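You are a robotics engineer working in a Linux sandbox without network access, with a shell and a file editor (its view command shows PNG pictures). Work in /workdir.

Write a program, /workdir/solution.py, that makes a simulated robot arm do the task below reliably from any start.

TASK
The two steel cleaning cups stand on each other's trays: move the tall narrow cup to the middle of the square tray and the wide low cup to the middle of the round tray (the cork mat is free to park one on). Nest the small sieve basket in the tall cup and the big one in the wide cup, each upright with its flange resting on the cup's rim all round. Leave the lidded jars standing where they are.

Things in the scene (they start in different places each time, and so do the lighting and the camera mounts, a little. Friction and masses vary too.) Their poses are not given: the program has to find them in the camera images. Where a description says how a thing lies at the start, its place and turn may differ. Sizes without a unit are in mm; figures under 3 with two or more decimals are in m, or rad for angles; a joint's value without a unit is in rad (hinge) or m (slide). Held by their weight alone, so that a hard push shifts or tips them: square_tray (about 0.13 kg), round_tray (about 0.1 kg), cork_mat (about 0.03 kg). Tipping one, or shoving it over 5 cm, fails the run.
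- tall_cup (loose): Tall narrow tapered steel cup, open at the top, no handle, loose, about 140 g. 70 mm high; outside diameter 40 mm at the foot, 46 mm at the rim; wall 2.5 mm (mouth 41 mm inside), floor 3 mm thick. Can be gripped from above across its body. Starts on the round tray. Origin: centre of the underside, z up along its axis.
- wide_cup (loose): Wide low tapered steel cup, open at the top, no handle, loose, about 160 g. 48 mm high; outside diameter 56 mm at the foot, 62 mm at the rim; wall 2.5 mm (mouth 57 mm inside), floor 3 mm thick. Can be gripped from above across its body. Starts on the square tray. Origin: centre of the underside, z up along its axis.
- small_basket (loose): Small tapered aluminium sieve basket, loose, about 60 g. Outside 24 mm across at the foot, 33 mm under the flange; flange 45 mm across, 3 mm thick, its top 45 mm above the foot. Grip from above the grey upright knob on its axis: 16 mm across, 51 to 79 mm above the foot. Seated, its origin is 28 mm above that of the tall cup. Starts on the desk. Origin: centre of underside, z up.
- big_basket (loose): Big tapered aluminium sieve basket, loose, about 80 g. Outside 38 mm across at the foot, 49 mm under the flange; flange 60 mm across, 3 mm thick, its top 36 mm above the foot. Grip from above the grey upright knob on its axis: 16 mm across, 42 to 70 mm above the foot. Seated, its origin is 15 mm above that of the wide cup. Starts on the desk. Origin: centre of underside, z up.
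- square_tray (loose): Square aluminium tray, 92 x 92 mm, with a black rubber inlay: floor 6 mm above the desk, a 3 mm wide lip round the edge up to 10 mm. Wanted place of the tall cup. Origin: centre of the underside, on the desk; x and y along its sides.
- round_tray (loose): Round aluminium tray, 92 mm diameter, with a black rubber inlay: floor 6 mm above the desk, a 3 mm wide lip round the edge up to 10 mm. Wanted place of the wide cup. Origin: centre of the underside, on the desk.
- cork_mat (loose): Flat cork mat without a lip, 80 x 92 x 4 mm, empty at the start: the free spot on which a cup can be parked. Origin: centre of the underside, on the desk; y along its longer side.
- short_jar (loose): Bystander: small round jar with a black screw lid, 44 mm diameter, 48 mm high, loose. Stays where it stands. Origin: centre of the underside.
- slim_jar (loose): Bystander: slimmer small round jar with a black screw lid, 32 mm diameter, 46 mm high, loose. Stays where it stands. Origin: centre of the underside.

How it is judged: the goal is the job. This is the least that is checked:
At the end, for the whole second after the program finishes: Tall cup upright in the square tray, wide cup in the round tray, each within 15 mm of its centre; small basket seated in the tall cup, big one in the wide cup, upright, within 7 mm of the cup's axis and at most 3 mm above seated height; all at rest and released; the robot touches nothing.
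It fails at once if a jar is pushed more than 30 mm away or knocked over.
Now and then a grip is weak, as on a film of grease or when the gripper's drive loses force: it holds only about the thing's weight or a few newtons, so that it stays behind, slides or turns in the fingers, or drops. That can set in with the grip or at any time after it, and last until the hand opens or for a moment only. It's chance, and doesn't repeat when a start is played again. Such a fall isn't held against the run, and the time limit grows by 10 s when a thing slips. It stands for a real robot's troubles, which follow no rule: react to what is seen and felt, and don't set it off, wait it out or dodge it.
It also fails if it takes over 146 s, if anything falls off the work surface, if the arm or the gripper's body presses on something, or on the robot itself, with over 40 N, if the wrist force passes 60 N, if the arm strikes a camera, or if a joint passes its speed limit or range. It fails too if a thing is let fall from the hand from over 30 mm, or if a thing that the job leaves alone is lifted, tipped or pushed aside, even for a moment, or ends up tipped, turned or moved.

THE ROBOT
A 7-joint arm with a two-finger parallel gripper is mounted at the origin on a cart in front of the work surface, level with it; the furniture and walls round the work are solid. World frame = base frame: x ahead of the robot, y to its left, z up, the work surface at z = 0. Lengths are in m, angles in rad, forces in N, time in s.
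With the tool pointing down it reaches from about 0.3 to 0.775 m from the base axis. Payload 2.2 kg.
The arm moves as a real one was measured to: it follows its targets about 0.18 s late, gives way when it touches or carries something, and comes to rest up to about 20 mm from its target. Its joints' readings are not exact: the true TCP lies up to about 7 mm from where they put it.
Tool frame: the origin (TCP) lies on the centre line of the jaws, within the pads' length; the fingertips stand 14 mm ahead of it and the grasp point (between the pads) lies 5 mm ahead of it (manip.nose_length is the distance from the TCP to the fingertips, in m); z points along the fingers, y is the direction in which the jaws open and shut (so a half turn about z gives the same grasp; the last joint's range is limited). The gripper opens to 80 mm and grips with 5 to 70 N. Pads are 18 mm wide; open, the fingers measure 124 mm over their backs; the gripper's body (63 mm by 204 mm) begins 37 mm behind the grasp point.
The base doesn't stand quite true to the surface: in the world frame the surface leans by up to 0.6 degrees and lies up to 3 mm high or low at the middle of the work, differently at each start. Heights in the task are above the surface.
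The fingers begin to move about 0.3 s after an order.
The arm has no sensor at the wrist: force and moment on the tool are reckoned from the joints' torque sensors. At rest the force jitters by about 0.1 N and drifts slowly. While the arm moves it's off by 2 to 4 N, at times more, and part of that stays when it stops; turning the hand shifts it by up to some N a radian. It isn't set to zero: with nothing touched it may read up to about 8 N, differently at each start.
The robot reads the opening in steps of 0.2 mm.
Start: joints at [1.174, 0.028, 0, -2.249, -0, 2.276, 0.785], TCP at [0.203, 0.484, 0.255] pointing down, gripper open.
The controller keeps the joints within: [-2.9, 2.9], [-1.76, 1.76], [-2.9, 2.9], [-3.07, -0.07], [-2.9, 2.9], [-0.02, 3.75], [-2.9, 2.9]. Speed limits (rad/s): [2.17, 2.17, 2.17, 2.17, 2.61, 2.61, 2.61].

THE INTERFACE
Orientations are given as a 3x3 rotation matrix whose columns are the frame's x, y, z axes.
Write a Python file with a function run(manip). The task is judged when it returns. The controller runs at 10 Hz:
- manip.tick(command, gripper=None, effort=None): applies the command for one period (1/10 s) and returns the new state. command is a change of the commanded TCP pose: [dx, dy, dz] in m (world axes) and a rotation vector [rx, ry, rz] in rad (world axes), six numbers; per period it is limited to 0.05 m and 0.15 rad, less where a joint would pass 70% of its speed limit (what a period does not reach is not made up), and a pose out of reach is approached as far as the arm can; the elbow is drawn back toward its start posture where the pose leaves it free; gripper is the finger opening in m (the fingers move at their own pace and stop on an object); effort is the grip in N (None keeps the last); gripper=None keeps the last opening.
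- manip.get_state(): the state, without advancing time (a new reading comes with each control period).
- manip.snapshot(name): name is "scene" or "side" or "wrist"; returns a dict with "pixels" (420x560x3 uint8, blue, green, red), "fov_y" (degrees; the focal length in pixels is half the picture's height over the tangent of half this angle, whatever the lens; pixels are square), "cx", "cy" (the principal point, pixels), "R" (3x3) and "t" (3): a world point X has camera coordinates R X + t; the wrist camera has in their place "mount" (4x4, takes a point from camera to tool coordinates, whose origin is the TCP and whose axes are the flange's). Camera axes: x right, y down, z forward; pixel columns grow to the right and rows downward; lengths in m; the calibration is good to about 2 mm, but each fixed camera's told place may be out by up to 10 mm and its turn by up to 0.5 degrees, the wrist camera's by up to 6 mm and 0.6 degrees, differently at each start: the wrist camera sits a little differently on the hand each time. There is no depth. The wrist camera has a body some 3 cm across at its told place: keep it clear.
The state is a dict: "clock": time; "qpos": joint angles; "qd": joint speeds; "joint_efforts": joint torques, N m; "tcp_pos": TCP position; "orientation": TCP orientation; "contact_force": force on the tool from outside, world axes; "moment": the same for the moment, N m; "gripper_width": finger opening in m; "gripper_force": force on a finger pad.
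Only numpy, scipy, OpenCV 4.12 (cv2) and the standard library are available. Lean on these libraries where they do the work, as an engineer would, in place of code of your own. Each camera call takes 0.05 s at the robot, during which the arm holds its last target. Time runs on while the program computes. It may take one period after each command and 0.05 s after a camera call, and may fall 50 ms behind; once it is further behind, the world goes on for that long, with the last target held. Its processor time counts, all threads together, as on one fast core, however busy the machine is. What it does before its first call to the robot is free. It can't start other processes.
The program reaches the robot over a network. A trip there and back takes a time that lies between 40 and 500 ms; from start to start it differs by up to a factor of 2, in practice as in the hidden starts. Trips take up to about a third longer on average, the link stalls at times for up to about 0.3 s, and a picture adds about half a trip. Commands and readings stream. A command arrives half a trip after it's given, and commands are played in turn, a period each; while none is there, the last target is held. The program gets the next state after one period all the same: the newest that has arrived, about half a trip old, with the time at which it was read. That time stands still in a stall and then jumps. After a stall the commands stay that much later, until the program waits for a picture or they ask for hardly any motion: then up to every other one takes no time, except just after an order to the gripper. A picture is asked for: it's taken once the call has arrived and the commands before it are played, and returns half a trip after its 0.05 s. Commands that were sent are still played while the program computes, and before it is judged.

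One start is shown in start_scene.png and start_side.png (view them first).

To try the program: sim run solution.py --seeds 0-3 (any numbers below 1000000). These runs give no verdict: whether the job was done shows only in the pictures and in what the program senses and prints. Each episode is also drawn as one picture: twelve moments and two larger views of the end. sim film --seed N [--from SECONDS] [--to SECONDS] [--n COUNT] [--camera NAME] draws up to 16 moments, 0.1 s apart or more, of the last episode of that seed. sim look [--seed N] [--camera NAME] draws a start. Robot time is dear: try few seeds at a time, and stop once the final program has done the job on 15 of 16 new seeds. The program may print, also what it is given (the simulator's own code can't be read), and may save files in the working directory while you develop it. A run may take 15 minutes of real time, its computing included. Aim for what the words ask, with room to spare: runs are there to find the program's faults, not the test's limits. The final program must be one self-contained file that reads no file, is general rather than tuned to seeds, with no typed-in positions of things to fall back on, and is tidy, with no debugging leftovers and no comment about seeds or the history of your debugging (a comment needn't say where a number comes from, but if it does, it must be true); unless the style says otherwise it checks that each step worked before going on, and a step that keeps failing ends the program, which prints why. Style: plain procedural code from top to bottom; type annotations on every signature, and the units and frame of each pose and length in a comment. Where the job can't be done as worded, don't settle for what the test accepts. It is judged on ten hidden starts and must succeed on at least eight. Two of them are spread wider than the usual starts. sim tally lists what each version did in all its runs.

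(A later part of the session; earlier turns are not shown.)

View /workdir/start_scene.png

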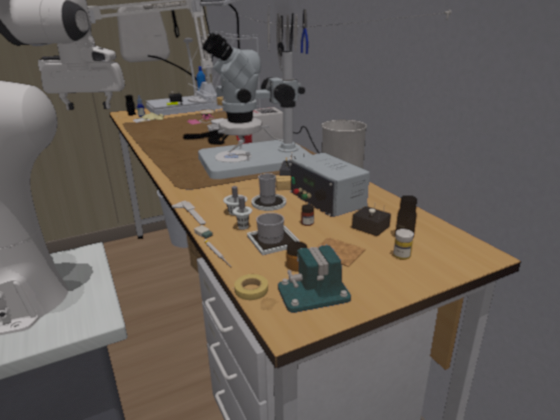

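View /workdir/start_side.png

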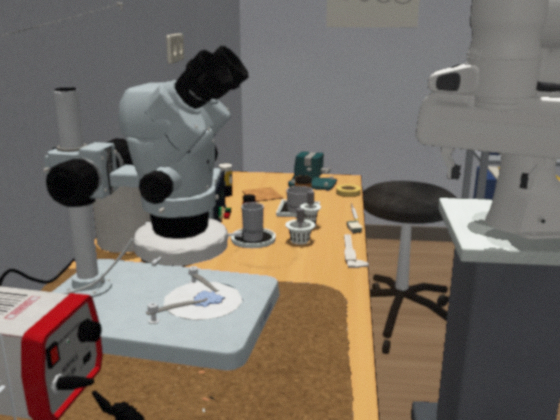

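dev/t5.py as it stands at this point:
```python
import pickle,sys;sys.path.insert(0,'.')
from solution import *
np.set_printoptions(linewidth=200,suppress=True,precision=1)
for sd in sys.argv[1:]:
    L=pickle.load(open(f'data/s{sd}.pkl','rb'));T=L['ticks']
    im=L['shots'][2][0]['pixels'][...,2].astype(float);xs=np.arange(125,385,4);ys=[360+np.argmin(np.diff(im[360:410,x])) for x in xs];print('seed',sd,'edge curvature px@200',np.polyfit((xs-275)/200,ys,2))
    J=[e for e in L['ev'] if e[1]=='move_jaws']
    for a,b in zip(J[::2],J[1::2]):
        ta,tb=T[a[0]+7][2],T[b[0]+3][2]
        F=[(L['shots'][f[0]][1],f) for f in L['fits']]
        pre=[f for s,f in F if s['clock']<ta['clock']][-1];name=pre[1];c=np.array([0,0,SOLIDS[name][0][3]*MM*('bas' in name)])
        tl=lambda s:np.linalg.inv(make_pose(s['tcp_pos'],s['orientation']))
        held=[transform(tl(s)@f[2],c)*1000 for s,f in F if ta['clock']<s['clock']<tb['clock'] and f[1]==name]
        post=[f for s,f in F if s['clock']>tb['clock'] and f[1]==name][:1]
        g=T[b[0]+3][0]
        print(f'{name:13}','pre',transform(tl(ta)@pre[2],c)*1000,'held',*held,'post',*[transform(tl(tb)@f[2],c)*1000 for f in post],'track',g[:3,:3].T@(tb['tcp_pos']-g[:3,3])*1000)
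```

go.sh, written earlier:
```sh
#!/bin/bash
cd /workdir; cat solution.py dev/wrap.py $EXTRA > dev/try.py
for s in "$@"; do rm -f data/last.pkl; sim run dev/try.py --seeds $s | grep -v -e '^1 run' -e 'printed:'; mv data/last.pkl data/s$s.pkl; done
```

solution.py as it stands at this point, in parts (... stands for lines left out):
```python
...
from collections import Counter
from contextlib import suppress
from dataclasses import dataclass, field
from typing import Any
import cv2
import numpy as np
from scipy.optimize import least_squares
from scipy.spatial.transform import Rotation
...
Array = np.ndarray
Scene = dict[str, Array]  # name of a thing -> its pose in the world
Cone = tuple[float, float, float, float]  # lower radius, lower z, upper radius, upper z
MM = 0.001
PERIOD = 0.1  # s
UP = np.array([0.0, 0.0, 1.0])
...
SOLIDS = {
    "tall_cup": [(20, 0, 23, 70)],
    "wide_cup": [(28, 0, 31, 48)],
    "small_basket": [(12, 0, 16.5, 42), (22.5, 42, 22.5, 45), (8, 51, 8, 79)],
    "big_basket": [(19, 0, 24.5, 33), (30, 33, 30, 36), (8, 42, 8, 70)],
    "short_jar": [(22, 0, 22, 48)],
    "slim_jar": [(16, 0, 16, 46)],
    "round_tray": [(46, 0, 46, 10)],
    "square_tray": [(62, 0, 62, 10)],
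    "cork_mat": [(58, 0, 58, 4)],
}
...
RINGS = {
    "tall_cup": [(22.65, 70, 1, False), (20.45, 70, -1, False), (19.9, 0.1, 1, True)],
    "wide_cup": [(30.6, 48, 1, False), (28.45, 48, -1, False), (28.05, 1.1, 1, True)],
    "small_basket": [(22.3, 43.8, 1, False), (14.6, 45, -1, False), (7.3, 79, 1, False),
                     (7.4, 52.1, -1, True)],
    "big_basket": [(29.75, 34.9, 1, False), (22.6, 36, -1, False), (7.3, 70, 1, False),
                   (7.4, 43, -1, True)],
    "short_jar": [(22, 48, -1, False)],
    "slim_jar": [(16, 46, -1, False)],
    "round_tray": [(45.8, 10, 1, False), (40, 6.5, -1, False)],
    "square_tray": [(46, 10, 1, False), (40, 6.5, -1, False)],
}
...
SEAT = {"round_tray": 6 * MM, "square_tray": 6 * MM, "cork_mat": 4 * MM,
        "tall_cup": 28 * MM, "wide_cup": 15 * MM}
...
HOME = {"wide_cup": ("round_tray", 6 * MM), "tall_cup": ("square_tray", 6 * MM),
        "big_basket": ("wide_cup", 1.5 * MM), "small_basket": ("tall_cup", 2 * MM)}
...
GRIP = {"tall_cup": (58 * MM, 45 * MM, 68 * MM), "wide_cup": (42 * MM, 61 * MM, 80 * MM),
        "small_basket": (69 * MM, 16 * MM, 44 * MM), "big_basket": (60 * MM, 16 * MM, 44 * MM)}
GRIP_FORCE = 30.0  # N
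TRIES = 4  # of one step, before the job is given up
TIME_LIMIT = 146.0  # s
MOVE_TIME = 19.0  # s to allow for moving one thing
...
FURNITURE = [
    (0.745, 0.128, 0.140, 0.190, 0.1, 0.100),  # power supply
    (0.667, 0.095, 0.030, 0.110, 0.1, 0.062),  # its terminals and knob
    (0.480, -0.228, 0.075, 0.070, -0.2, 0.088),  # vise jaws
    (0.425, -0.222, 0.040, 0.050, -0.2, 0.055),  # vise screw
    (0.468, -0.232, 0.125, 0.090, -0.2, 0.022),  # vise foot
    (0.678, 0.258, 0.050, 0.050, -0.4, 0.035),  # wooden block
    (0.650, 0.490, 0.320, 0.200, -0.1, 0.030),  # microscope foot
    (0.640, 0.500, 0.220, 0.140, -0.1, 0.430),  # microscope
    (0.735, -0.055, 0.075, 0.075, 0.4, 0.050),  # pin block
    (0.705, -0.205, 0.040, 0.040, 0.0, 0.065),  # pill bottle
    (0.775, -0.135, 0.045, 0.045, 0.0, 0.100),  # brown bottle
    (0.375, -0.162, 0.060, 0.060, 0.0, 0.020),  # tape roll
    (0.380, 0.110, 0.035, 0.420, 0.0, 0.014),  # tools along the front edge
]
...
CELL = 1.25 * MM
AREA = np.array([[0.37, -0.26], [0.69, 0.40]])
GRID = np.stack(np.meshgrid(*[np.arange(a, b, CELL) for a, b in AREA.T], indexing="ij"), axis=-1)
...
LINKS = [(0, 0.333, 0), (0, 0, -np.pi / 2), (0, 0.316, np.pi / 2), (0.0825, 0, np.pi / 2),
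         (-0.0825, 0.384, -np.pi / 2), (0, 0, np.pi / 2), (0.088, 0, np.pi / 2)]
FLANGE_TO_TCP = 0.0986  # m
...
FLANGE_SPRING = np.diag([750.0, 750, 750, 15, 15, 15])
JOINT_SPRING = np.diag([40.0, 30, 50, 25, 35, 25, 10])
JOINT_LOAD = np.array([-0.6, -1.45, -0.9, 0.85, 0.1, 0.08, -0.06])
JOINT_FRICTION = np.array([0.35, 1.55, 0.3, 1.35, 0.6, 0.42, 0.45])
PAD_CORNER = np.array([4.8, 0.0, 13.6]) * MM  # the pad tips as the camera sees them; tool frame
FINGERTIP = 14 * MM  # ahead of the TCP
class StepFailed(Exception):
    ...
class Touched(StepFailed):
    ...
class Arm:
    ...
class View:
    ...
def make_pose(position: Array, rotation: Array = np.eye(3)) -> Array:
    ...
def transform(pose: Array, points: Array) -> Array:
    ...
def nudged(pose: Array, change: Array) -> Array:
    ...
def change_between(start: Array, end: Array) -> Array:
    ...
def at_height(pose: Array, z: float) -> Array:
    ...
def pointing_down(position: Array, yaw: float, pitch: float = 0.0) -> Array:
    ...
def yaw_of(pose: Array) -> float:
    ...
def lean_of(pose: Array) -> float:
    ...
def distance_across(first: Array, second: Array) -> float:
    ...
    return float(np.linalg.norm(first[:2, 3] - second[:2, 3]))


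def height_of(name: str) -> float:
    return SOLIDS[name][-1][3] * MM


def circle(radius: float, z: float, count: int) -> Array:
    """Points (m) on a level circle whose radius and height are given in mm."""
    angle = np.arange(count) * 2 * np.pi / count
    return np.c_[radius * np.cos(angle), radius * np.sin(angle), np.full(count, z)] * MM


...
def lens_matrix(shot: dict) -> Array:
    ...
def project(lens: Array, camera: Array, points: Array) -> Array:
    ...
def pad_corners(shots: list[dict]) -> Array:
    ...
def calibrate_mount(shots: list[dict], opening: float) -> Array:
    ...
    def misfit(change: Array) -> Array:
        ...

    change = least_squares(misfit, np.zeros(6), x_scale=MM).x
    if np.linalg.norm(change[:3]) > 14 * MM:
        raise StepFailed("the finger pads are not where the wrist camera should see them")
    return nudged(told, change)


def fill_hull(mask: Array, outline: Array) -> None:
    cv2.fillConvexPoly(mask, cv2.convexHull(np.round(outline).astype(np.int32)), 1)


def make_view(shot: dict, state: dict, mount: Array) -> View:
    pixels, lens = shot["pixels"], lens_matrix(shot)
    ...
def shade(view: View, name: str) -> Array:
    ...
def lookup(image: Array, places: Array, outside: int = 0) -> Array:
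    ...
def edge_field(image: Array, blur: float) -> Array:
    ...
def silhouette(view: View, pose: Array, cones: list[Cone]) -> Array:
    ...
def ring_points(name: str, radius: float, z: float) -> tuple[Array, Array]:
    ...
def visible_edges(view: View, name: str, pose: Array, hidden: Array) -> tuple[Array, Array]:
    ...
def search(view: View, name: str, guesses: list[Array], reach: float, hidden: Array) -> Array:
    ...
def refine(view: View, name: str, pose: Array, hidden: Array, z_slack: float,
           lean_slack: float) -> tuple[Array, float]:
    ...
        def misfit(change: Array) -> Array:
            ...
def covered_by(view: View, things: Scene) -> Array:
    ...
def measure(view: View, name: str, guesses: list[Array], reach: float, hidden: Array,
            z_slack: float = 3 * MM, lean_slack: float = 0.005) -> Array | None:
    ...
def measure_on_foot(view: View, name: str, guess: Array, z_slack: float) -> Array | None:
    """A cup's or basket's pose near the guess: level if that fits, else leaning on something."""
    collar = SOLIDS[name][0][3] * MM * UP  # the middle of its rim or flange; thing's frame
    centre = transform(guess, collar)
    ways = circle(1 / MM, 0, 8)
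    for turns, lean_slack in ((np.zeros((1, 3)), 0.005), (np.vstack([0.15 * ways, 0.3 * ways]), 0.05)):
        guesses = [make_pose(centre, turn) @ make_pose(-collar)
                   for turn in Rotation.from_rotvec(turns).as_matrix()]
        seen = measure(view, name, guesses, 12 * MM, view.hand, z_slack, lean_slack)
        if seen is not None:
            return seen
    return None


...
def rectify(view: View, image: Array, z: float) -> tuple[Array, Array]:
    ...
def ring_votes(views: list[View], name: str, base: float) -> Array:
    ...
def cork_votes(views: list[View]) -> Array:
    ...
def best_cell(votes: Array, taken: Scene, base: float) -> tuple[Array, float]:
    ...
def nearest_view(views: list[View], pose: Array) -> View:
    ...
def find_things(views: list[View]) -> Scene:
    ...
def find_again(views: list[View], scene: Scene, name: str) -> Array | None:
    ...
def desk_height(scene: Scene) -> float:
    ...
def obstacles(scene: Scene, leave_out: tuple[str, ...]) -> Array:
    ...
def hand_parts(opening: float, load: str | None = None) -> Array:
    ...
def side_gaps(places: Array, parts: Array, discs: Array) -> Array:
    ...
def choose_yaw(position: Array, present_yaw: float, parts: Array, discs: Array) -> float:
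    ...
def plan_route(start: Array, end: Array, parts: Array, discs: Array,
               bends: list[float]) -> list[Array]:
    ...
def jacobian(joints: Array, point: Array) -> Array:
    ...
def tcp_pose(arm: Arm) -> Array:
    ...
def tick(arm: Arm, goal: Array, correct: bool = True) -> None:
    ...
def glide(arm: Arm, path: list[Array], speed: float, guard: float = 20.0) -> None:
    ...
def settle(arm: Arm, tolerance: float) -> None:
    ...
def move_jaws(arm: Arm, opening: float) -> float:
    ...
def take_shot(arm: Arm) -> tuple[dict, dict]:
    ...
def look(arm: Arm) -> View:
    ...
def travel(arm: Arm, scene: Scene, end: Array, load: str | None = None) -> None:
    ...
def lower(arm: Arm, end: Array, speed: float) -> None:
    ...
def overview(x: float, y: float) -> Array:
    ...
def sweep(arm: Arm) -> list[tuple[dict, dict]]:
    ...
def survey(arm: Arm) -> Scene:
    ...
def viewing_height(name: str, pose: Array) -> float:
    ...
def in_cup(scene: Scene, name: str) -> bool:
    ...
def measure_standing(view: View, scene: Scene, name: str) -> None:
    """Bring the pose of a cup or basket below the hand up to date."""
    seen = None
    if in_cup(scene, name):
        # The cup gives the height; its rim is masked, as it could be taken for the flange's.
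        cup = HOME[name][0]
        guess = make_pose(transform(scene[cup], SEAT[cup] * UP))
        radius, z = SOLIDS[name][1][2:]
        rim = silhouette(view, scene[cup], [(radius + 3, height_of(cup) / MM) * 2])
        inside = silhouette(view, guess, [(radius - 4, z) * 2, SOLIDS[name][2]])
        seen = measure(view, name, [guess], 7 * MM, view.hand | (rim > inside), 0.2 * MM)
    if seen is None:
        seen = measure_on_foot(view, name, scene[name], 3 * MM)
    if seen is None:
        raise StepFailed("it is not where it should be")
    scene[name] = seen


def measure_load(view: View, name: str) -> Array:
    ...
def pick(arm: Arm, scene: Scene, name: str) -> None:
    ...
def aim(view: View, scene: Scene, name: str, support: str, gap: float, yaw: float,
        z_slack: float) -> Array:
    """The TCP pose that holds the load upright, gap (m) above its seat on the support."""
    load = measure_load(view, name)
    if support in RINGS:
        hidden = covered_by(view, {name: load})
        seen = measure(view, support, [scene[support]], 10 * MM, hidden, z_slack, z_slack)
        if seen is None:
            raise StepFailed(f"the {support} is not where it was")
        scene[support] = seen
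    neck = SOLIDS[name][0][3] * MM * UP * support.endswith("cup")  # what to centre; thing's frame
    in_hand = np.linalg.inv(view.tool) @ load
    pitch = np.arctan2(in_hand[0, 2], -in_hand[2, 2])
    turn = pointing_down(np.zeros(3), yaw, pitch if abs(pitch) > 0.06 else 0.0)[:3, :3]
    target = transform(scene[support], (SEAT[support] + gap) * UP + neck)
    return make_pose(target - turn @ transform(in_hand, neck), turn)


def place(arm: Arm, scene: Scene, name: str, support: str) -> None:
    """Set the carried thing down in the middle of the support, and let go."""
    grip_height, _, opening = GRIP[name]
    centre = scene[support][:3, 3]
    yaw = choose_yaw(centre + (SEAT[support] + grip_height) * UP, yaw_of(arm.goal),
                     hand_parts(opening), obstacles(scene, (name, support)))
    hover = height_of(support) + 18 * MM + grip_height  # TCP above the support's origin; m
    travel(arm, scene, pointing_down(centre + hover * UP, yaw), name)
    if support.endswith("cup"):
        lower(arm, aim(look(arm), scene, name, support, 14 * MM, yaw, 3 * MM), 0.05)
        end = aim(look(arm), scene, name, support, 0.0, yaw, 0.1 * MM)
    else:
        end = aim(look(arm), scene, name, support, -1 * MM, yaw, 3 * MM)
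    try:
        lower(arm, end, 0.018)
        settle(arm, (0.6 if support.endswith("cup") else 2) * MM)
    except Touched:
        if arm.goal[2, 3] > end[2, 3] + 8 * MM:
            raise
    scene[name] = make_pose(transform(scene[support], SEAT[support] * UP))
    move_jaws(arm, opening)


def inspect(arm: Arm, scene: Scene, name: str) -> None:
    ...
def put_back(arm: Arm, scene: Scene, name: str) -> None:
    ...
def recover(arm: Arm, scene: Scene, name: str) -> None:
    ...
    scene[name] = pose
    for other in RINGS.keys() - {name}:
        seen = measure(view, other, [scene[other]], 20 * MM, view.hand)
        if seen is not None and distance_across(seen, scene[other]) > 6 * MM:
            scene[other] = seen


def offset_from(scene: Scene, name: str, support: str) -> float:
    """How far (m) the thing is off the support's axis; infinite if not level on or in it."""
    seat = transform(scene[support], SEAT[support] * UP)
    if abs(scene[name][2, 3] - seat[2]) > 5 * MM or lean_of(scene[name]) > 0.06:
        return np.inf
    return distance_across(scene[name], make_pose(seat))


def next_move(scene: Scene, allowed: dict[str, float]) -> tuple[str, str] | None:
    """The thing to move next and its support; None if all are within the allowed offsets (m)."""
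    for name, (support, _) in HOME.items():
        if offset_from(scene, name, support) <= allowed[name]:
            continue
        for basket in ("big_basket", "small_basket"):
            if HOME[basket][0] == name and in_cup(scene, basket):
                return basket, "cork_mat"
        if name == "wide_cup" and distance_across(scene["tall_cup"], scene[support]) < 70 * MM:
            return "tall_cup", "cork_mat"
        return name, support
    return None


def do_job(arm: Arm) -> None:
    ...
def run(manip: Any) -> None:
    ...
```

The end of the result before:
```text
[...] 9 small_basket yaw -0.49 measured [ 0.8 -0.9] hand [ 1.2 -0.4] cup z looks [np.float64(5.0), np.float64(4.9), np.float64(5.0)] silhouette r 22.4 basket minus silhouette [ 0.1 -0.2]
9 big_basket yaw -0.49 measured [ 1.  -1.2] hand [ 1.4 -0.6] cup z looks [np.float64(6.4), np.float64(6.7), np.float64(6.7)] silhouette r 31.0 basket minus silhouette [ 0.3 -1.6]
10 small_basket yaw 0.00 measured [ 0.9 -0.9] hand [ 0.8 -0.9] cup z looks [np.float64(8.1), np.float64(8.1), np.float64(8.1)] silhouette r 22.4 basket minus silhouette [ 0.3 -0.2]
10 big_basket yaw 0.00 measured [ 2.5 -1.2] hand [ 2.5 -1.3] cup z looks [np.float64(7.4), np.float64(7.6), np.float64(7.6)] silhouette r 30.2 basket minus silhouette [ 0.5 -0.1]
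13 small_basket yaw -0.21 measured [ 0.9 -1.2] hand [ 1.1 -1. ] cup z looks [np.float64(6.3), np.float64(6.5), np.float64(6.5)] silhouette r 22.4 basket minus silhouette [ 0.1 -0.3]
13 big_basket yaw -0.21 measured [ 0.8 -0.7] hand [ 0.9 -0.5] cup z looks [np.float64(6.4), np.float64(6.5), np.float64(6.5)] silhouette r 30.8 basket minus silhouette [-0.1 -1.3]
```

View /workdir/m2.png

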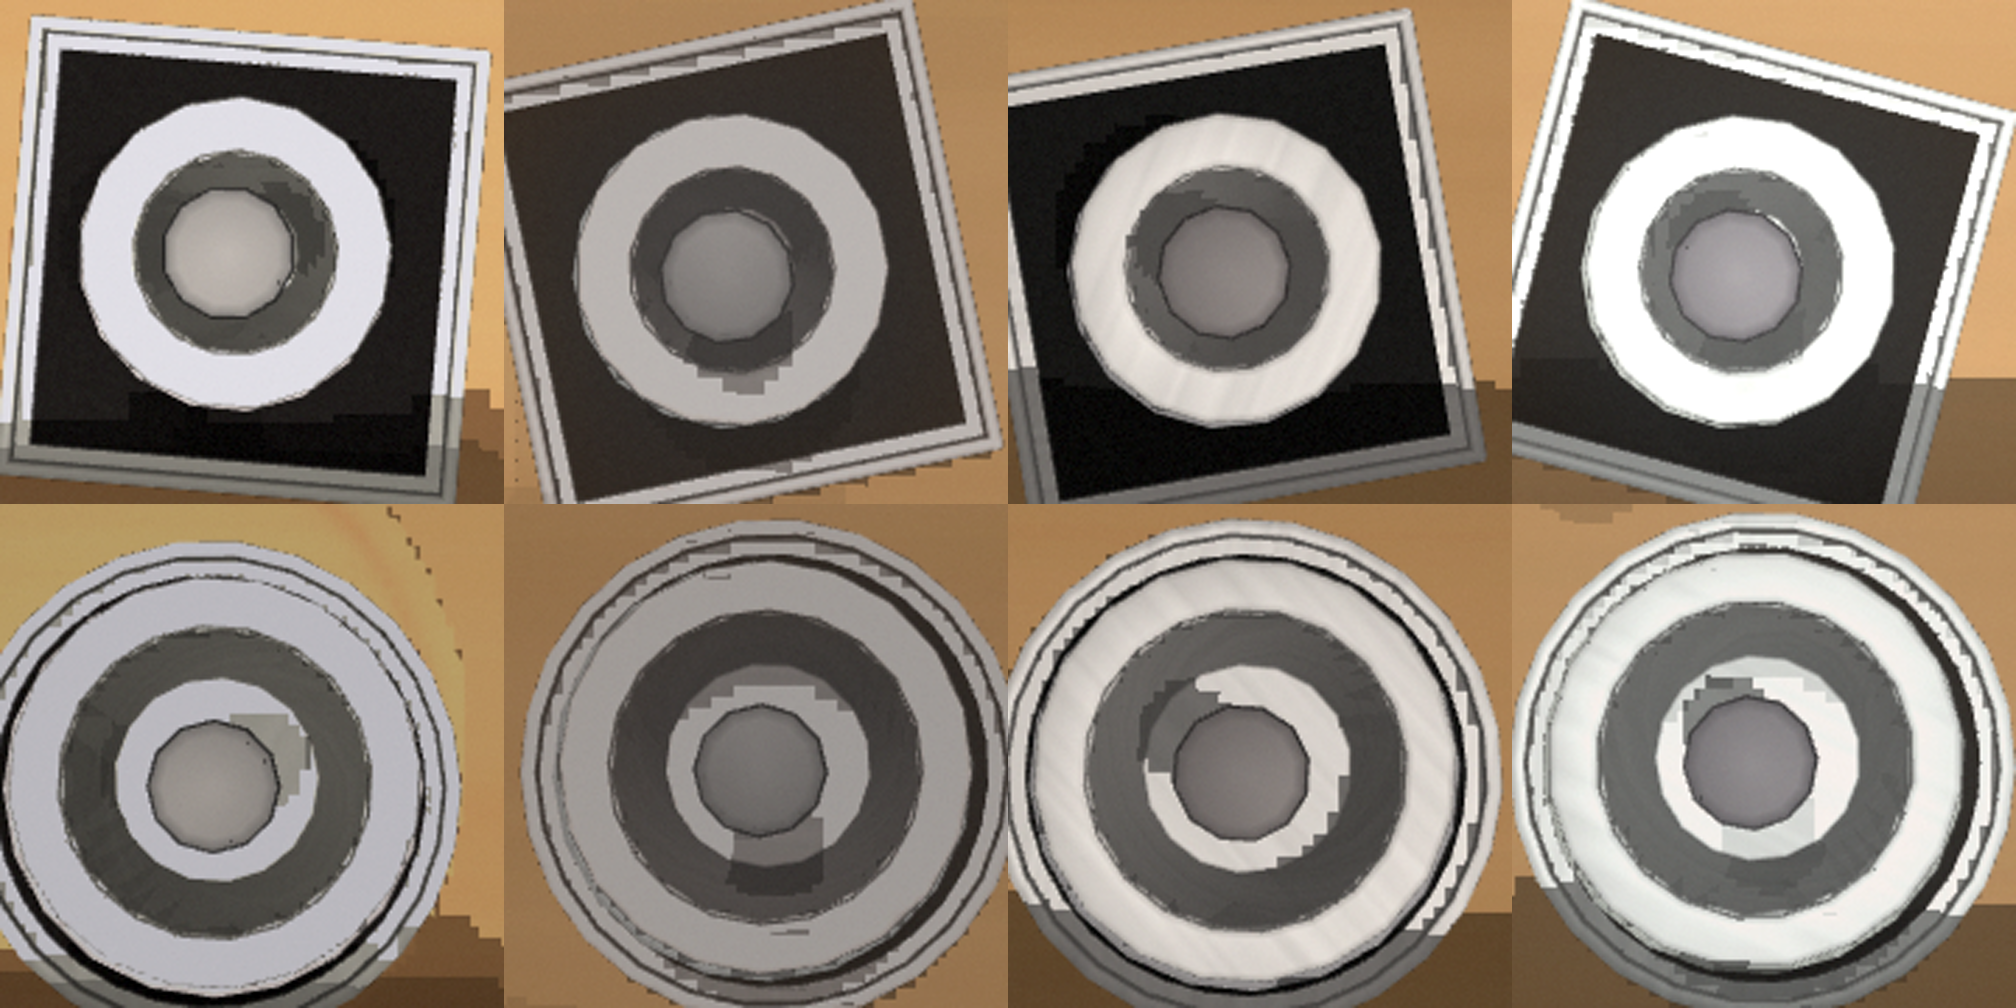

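```bash
cd /workdir; python3 dev/t5.py 8 9 10 13 | grep -e bask -e seed; python3 - <<'E'
import pickle,sys;sys.path.insert(0,'/workdir')
from solution import *
np.set_printoptions(linewidth=200,suppress=True,precision=1)
for sd in (8,9,10,13):
    L=pickle.load(open(f'/workdir/data/s{sd}.pkl','rb'))
    for name in ('big_basket','small_basket'):
        cup=HOME[name][0];tray=HOME[cup][0];T=[f for f in L['fits'] if f[1]==tray][-1][2]
        cs=[f for f in L['fits'] if f[1]==cup and f[6]<.015][-3:];b=[f for f in L['fits'] if f[1]==name and f[6]<.015][-1];r=[]
        for i,thing,pose in [(f[0],cup,f[2]) for f in cs]+[(b[0],cup,cs[-1][2])]:
            v=make_view(*L['shots'][i]);h=covered_by(v,{cup:pose});p=measure(v,tray,[T],.01,h,.003)
            r.append(p[:3,3]*1000 if p is not None else None)
        print(sd,name,'tray',*r,'| cup rim',*[transform(f[2],height_of(cup)*UP)*1000 for f in cs],'lean',np.degrees(cs[-1][2][:2,2]),'| bask',transform(b[2],.04*UP)[:2]*1000,b[2][:2,3]*1000)
E
```

```text
seed 8 edge curvature px@200 [ 46.8  12.8 391.5]
big_basket    pre [-0.5 -0.5 27.5] held [-1.2 -0.1 27.8] [-1.3 -0.  27.8] [-1.2 -0.1 27.8] post [-0.6  0.5 28. ] track [ 0.5  0.1 -0.5]
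small_basket  pre [-0.4  1.  27.9] held [-0.7  0.1 28.2] [-0.8  0.1 28.4] [-0.8  0.1 28.3] post [-0.6  1.1 28.5] track [ 0.2 -0.1 -0.3]
seed 9 edge curvature px@200 [ -0.1   2.3 400. ]
big_basket    pre [-0.1  0.3 27.8] held [-1.1  0.1 27.8] [-1.1  0.1 27.9] [-1.1  0.  27.9] post [ 0.1  0.7 28. ] track [ 0.2 -0.2 -0.3]
small_basket  pre [-0.8 -0.5 27.2] held [-1.8 -0.1 27.3] [-2.  -0.1 27.5] [-1.8 -0.1 27.3] post [-0.8  0.3 27.6] track [-0.  -0.2 -0.5]
seed 10 edge curvature px@200 [  3.6   1.1 402.5]
big_basket    pre [-0.5  0.5 27.7] held [-0.9  0.  27.8] [-0.9  0.  27.9] [-1.  -0.  27.9] post [-0.7  0.9 28.3] track [ 0.5 -0.2 -0.4]
small_basket  pre [-0.5 -0.4 27.9] held post [-0.3  0.1 30.6] track [ 0.5  0.  -0.8]
small_basket  pre [-1.3 -0.4 27.8] held [-2.1 -0.2 28.5] [-2.  -0.2 28.3] [-2.  -0.3 28.3] post [-1.5  0.6 28.6] track [ 0.4  0.  -0.3]
seed 13 edge curvature px@200 [ -9.6   0.8 401.8]
big_basket    pre [-0.5 -0.6 27.2] held [-1.6 -0.1 27.4] [-1.7 -0.1 27.5] [-1.7 -0.1 27.5] post [-0.9  0.8 27.9] track [ 0.3 -0.3 -0.5]
small_basket  pre [-0.5 -0.4 28.2] held [-1.3 -0.2 28.5] [-1.2 -0.2 28.5] [-1.2 -0.2 28.5] post [-0.4  0.5 28.6] track [ 0.2  0.2 -0.3]
8 big_basket tray [530.  207.5  -0.4] [530.6 207.   -0.6] [530.2 207.6  -0.3] [530.4 207.1  -0.4] | cup rim [531.6 207.   54.1] [532.2 206.5  54. ] [531.7 207.1  54. ] lean [-0.2  0.4] | bask [532.8 206.4] [532.9 206.2]
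8 small_basket tray [ 563.4 -116.5   -0.2] [ 563.5 -117.3   -0.2] [ 563.4 -116.5   -0.1] [ 563.5 -117.    -0.2] | cup rim [ 565.  -115.5   76. ] [ 565.3 -116.2   76.1] [ 565.1 -115.4   76.1] lean [0.1 0.9] | bask [ 565.5 -116. ] [ 565.4 -116.5]
9 big_basket tray [491.3 -78.2   0. ] [491.7 -79.2  -0.1] [491.5 -78.3   0.1] [491.6 -78.9   0. ] | cup rim [491.9 -76.6  54.4] [492.4 -77.6  54.7] [492.1 -76.7  54.7] lean [-0.1  0.9] | bask [493.  -77.8] [493.  -78.3]
9 small_basket tray [571.9 113.4  -1.4] [572.8 112.4  -1.6] [571.9 113.4  -1.4] [572.4 112.8  -1.5] | cup rim [572.  113.8  75. ] [573.  112.7  74.9] [572.  113.8  74.9] lean [-0.4  0.9] | bask [572.9 112.8] [572.9 112.4]
10 big_basket tray [ 563.3 -127.3    1. ] [ 563.6 -128.     0.9] [ 563.6 -127.3    1.1] [ 563.5 -127.8    0.9] | cup rim [ 564.1 -127.3   55.4] [ 564.5 -128.    55.6] [ 564.4 -127.3   55.6] lean [0.2 0.4] | bask [ 565.2 -127.8] [ 565.  -128.1]
10 small_basket tray [554.1  77.7   1.7] [554.7  76.9   1.7] [554.1  77.7   1.7] [554.3  77.3   1.6] | cup rim [554.8  77.   77.9] [555.7  76.2  78.1] [555.   76.9  78.1] lean [-0.   0.3] | bask [555.8  76.1] [555.7  75.9]
13 big_basket tray [547.3 -75.   -0.1] [547.7 -76.   -0.2] [547.4 -75.2  -0.1] [547.6 -75.7  -0.2] | cup rim [548.2 -73.6  54.4] [548.7 -74.6  54.5] [548.3 -73.8  54.5] lean [-0.2  0.6] | bask [549.1 -74.5] [549.2 -74.9]
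13 small_basket tray [574.4  68.4   0.1] [575.4  67.4   0.1] [574.4  68.4   0. ] [574.9  67.8  -0. ] | cup rim [575.7  68.   76.3] [576.6  67.1  76.5] [575.8  68.   76.5] lean [-0.4  0.6] | bask [576.7  66.8] [576.8  66.5]
```

```bash
cd /workdir; python3 - <<'E'
s=open('solution.py').read()
def rep(a,b):
    global s
    assert s.count(a)==1,(s.count(a),a); s=s.replace(a,b)
def between(a,b,new):
    global s
    i=s.index(a);j=s.index(b,i) if b else len(s);s=s[:i]+new+s[j:]
rep('''def circle(''','''def collar_of(name: str) -> Array:
    """The middle of a cup's rim or of a basket's flange (its underside); m, thing's frame."""
    return SOLIDS[name][0][3] * MM * UP


def circle(''')
rep('''    collar = SOLIDS[name][0][3] * MM * UP  # the middle of its rim or flange; thing's frame
    centre = transform(guess, collar)
''','''    centre = transform(guess, collar_of(name))
''')
rep("make_pose(centre, turn) @ make_pose(-collar)","make_pose(centre, turn) @ make_pose(-collar_of(name))")
rep('''    neck = SOLIDS[name][0][3] * MM * UP * support.endswith("cup")  # what to centre; thing's frame
''','''    neck = collar_of(name) * support.endswith("cup")  # the point that rests on the support
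''')
rep('''def fill_hull(''','''def square_up(mount: Array, views: list[View], points: list[Array]) -> Array:
    """The mount, tilted about the pads so that two sightings of one world point agree."""
    first, second = (transform(np.linalg.inv(v.tool), p) for v, p in zip(views, points))
    expected = transform(np.linalg.inv(views[1].tool) @ views[0].tool, first)
    moved = first - expected
    tilt = Rotation.align_vectors([moved], [first - second])[0]
    if tilt.magnitude() > 0.05:
        return mount
    return make_pose(PAD_CORNER, tilt.as_matrix()) @ make_pose(-PAD_CORNER) @ mount


def fill_hull(''')
rep('''        lower(arm, aim(look(arm), scene, name, support, 14 * MM, yaw, 3 * MM), 0.05)
        end = aim(look(arm), scene, name, support, 0.0, yaw, 0.1 * MM)
''','''        high = look(arm)
        lower(arm, aim(high, scene, name, support, 14 * MM, yaw, 3 * MM), 0.05)
        rims = [transform(scene[support], collar_of(support))]
        low = look(arm)
        aim(low, scene, name, support, 0.0, yaw, 0.1 * MM)
        rims.append(transform(scene[support], collar_of(support)))
        arm.mount = square_up(arm.mount, [high, low], rims)
        low.camera = low.tool @ arm.mount
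        end = aim(low, scene, name, support, 0.0, yaw, 0.1 * MM)
''')
between('def offset_from','def next_move','''def offset_from(scene: Scene, name: str, support: str) -> float:
    """How far (m) the thing is off the support's axis; infinite if not level on or in it."""
    neck = collar_of(name) * support.endswith("cup")  # the point that rests on the support
    gap = transform(scene[name], neck) - transform(scene[support], SEAT[support] * UP + neck)
    if abs(gap[2]) > (2.5 if support.endswith("cup") else 6) * MM or lean_of(scene[name]) > 0.06:
        return np.inf
    return float(np.linalg.norm(gap[:2]))


''')
rep('''        guess = make_pose(transform(scene[cup], SEAT[cup] * UP))
''','''        guess = make_pose(transform(scene[cup], collar_of(cup)) - collar_of(name))
''')
rep('''    scene[name] = make_pose(transform(scene[support], SEAT[support] * UP))
''','''    scene[name] = scene[support] @ make_pose(SEAT[support] * UP)
''')
open('solution.py','w').write(s)
E
EXTRA=dev/top.py dev/go.sh 11 12 14 15 | grep -v drawn; python3 dev/t6.py 11 12 14 15 | sed 's/cup z looks.*silhouette r/r/'
```

```text
seed 11: ran (94.79 s, 1.32 s of it while the program computed)
  peaks (forces smoothed over 0.04 s; joint_speed as a share of its limit): {'wrist_N': 3.7, 'joint_speed': 0.5}
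    tall_cup to cork_mat: 1.1 mm off the middle
    wide_cup to round_tray: 1.3 mm off the middle
    tall_cup to square_tray: 1.7 mm off the middle
    big_basket to wide_cup: 0.6 mm off the middle
    small_basket to tall_cup: 1.0 mm off the middle
    Done: both cups are on their trays with their baskets in them
seed 12: ran (91.01 s, 2.25 s of it while the program computed)
  peaks (forces smoothed over 0.04 s; joint_speed as a share of its limit): {'wrist_N': 2.89, 'joint_speed': 0.6}
    tall_cup to cork_mat: 0.8 mm off the middle
    wide_cup to round_tray: 1.6 mm off the middle
    tall_cup to square_tray: 1.5 mm off the middle
    big_basket to wide_cup: 0.1 mm off the middle
    small_basket to tall_cup: 0.2 mm off the middle
    Done: both cups are on their trays with their baskets in them
seed 14: ran (98.38 s, 1.3 s of it while the program computed)
  peaks (forces smoothed over 0.04 s; joint_speed as a share of its limit): {'wrist_N': 3.44, 'joint_speed': 0.54}
    tall_cup to cork_mat: 0.9 mm off the middle
    wide_cup to round_tray: 1.5 mm off the middle
    tall_cup to square_tray: 0.6 mm off the middle
    big_basket to wide_cup: 0.3 mm off the middle
    small_basket to tall_cup: the grip is weak
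    small_basket to tall_cup: 0.3 mm off the middle
    Done: both cups are on their trays with their baskets in them
seed 15: ran (93.22 s, 1.68 s of it while the program computed)
  peaks (forces smoothed over 0.04 s; joint_speed as a share of its limit): {'wrist_N': 2.77, 'joint_speed': 0.47}
    tall_cup to cork_mat: 1.1 mm off the middle
    wide_cup to round_tray: 1.9 mm off the middle
    tall_cup to square_tray: 1.4 mm off the middle
    big_basket to wide_cup: 0.4 mm off the middle
    small_basket to tall_cup: 0.5 mm off the middle
    Done: both cups are on their trays with their baskets in them
11 small_basket yaw -0.00 measured [ 0.9 -0.2] hand [ 0.9 -0.2] r 22.5 basket minus silhouette [ 0.5 -0.2]
11 big_basket yaw 0.00 measured [-0.4 -0.3] hand [-0.4 -0.3] r 30.2 basket minus silhouette [-0.5 -0.5]
12 small_basket yaw -0.00 measured [ 0.  -0.2] hand [ 0.  -0.2] r 22.4 basket minus silhouette [-0.  -0.1]
12 big_basket yaw 0.00 measured [0.1 0.1] hand [0.1 0.1] r 30.5 basket minus silhouette [-0.5 -0.3]
14 small_basket yaw -0.42 measured [ 0.3 -0.1] hand [ 0.3 -0. ] r 22.4 basket minus silhouette [ 0.2 -0. ]
14 big_basket yaw -0.00 measured [ 0.  -0.3] hand [ 0.  -0.3] r 30.4 basket minus silhouette [-0.4  0.4]
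15 small_basket yaw 0.00 measured [0.5 0.2] hand [0.5 0.2] r 22.4 basket minus silhouette [0.3 0. ]
15 big_basket yaw -0.00 measured [ 0.2 -0.3] hand [ 0.2 -0.3] r 30.7 basket minus silhouette [-0.6  0.5]
```

```bash
cd /workdir; cat > dev/t7.py <<'E'
import pickle,sys;sys.path.insert(0,'.')
from solution import *
np.set_printoptions(linewidth=200,suppress=True,precision=1)
for sd in sys.argv[1:]:
    L=pickle.load(open(f'data/s{sd}.pkl','rb'));T=L['ticks']
    weak=[(round(s['clock'],1),round(s['gripper_force'],1)) for i,(g,c,s,o,tr) in enumerate(T) if o==0 and s['gripper_force']<25 and any(t[2]['gripper_force']>1 and t[3]==0 for t in T[max(i-8,0):i])]
    E=[e for e in L['ev'] if e[1] in('pick','place','inspect','recover')];out=[]
    for e,n in zip(E,E[1:]+[(len(T),)]):
        if e[1] not in('pick','place'): continue
        name=e[2][0];sc=e[3];m=1;hs=[]
        for g,c,s,o,tr in T[e[0]:n[0]]:
            tp=make_pose(s['tcp_pos'],s['orientation'])
            tgt=sc[e[2][1]] if e[1]=='place' else sc[name]
            lo=tuple(e[2]) if distance_across(tp,tgt)<.008 or (e[1]=='place' and distance_across(tp,sc[name])<.008) else (name,) if e[1]=='place' else ()
            carrying=e[1]=='place' and len(lo)==1
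            parts=hand_parts(s['gripper_width'],name if carrying else None);d=obstacles(sc,lo)
            m=min(m,np.maximum(side_gaps(np.r_[tp[:2,3],yaw_of(tp)][None],parts,d)[0],tp[2,3]-parts[:,5:]-d[:,3]).min())
            if carrying: hs.append(tp[2,3]-GRIP[name][0])
        out.append(f"{m*1000:.0f}"+(f"(h{np.mean(hs)*1000:.0f},{len(hs)/10}s)" if hs else ''))
    sup=min((round(f[3],2),f[1],f[0]) for f in L['fits'] if f[6]<.015 or f[0]<4)
    print(sd,'weak',weak[:1],weak[-1:],'clear',*out,'minsup',sup)
E
python3 dev/t7.py 8 9 10 11 12 13 14 15
```

```text
8 weak [] [] clear 27 11(h20,1.5s) 12 8(h41,2.9s) 13 11(h43,1.7s) 13 10(h40,2.1s) 12 13(h64,1.3s) minsup (0.79, 'wide_cup', 10)
9 weak [(13.3, 11.6)] [(63.9, 20.4)] clear 17 16 9(h45,3.1s) 14 11(h22,1.7s) 15 12(h23,1.2s) 9 13(h45,1.6s) 14 15(h54,2.0s) minsup (0.81, 'big_basket', 22)
10 weak [(74.8, 13.8)] [(78.0, 13.1)] clear 16 9(h40,3.5s) 12 12(h40,1.9s) 17 12(h24,1.5s) 11 13(h56,1.2s) 11 44 11(h52,2.1s) minsup (0.76, 'wide_cup', 19)
11 weak [(78.6, 15.0)] [(81.5, 14.4)] clear 25 11(h18,1.7s) 17 13(h25,2.6s) 12 12(h23,1.1s) 11 13(h45,1.3s) 12 14(h53,2.0s) minsup (0.76, 'tall_cup', 24)
12 weak [] [] clear 27 12(h24,2.0s) 9 12(h25,1.0s) 18 10(h21,1.0s) 16 13(h39,2.5s) 10 12(h52,1.8s) minsup (0.47, 'wide_cup', 9)
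13 weak [] [] clear 28 11(h34,3.7s) 16 11(h23,1.2s) 12 11(h23,1.7s) 10 12(h38,2.5s) 11 14(h56,2.0s) minsup (0.0, 'wide_cup', 10)
14 weak [(25.4, 18.4)] [(72.7, 1.6)] clear 16 14(h23,0.9s) 12 11(h48,2.4s) 16 11(h36,2.8s) 10 14(h47,1.6s) 14 16 15(h50,2.2s) minsup (0.79, 'tall_cup', 27)
15 weak [] [] clear 24 12(h20,1.1s) 16 11(h28,3.3s) 11 12(h20,2.5s) 9 11(h36,2.2s) 16 7(h33,3.7s) minsup (0.77, 'tall_cup', 24)
```

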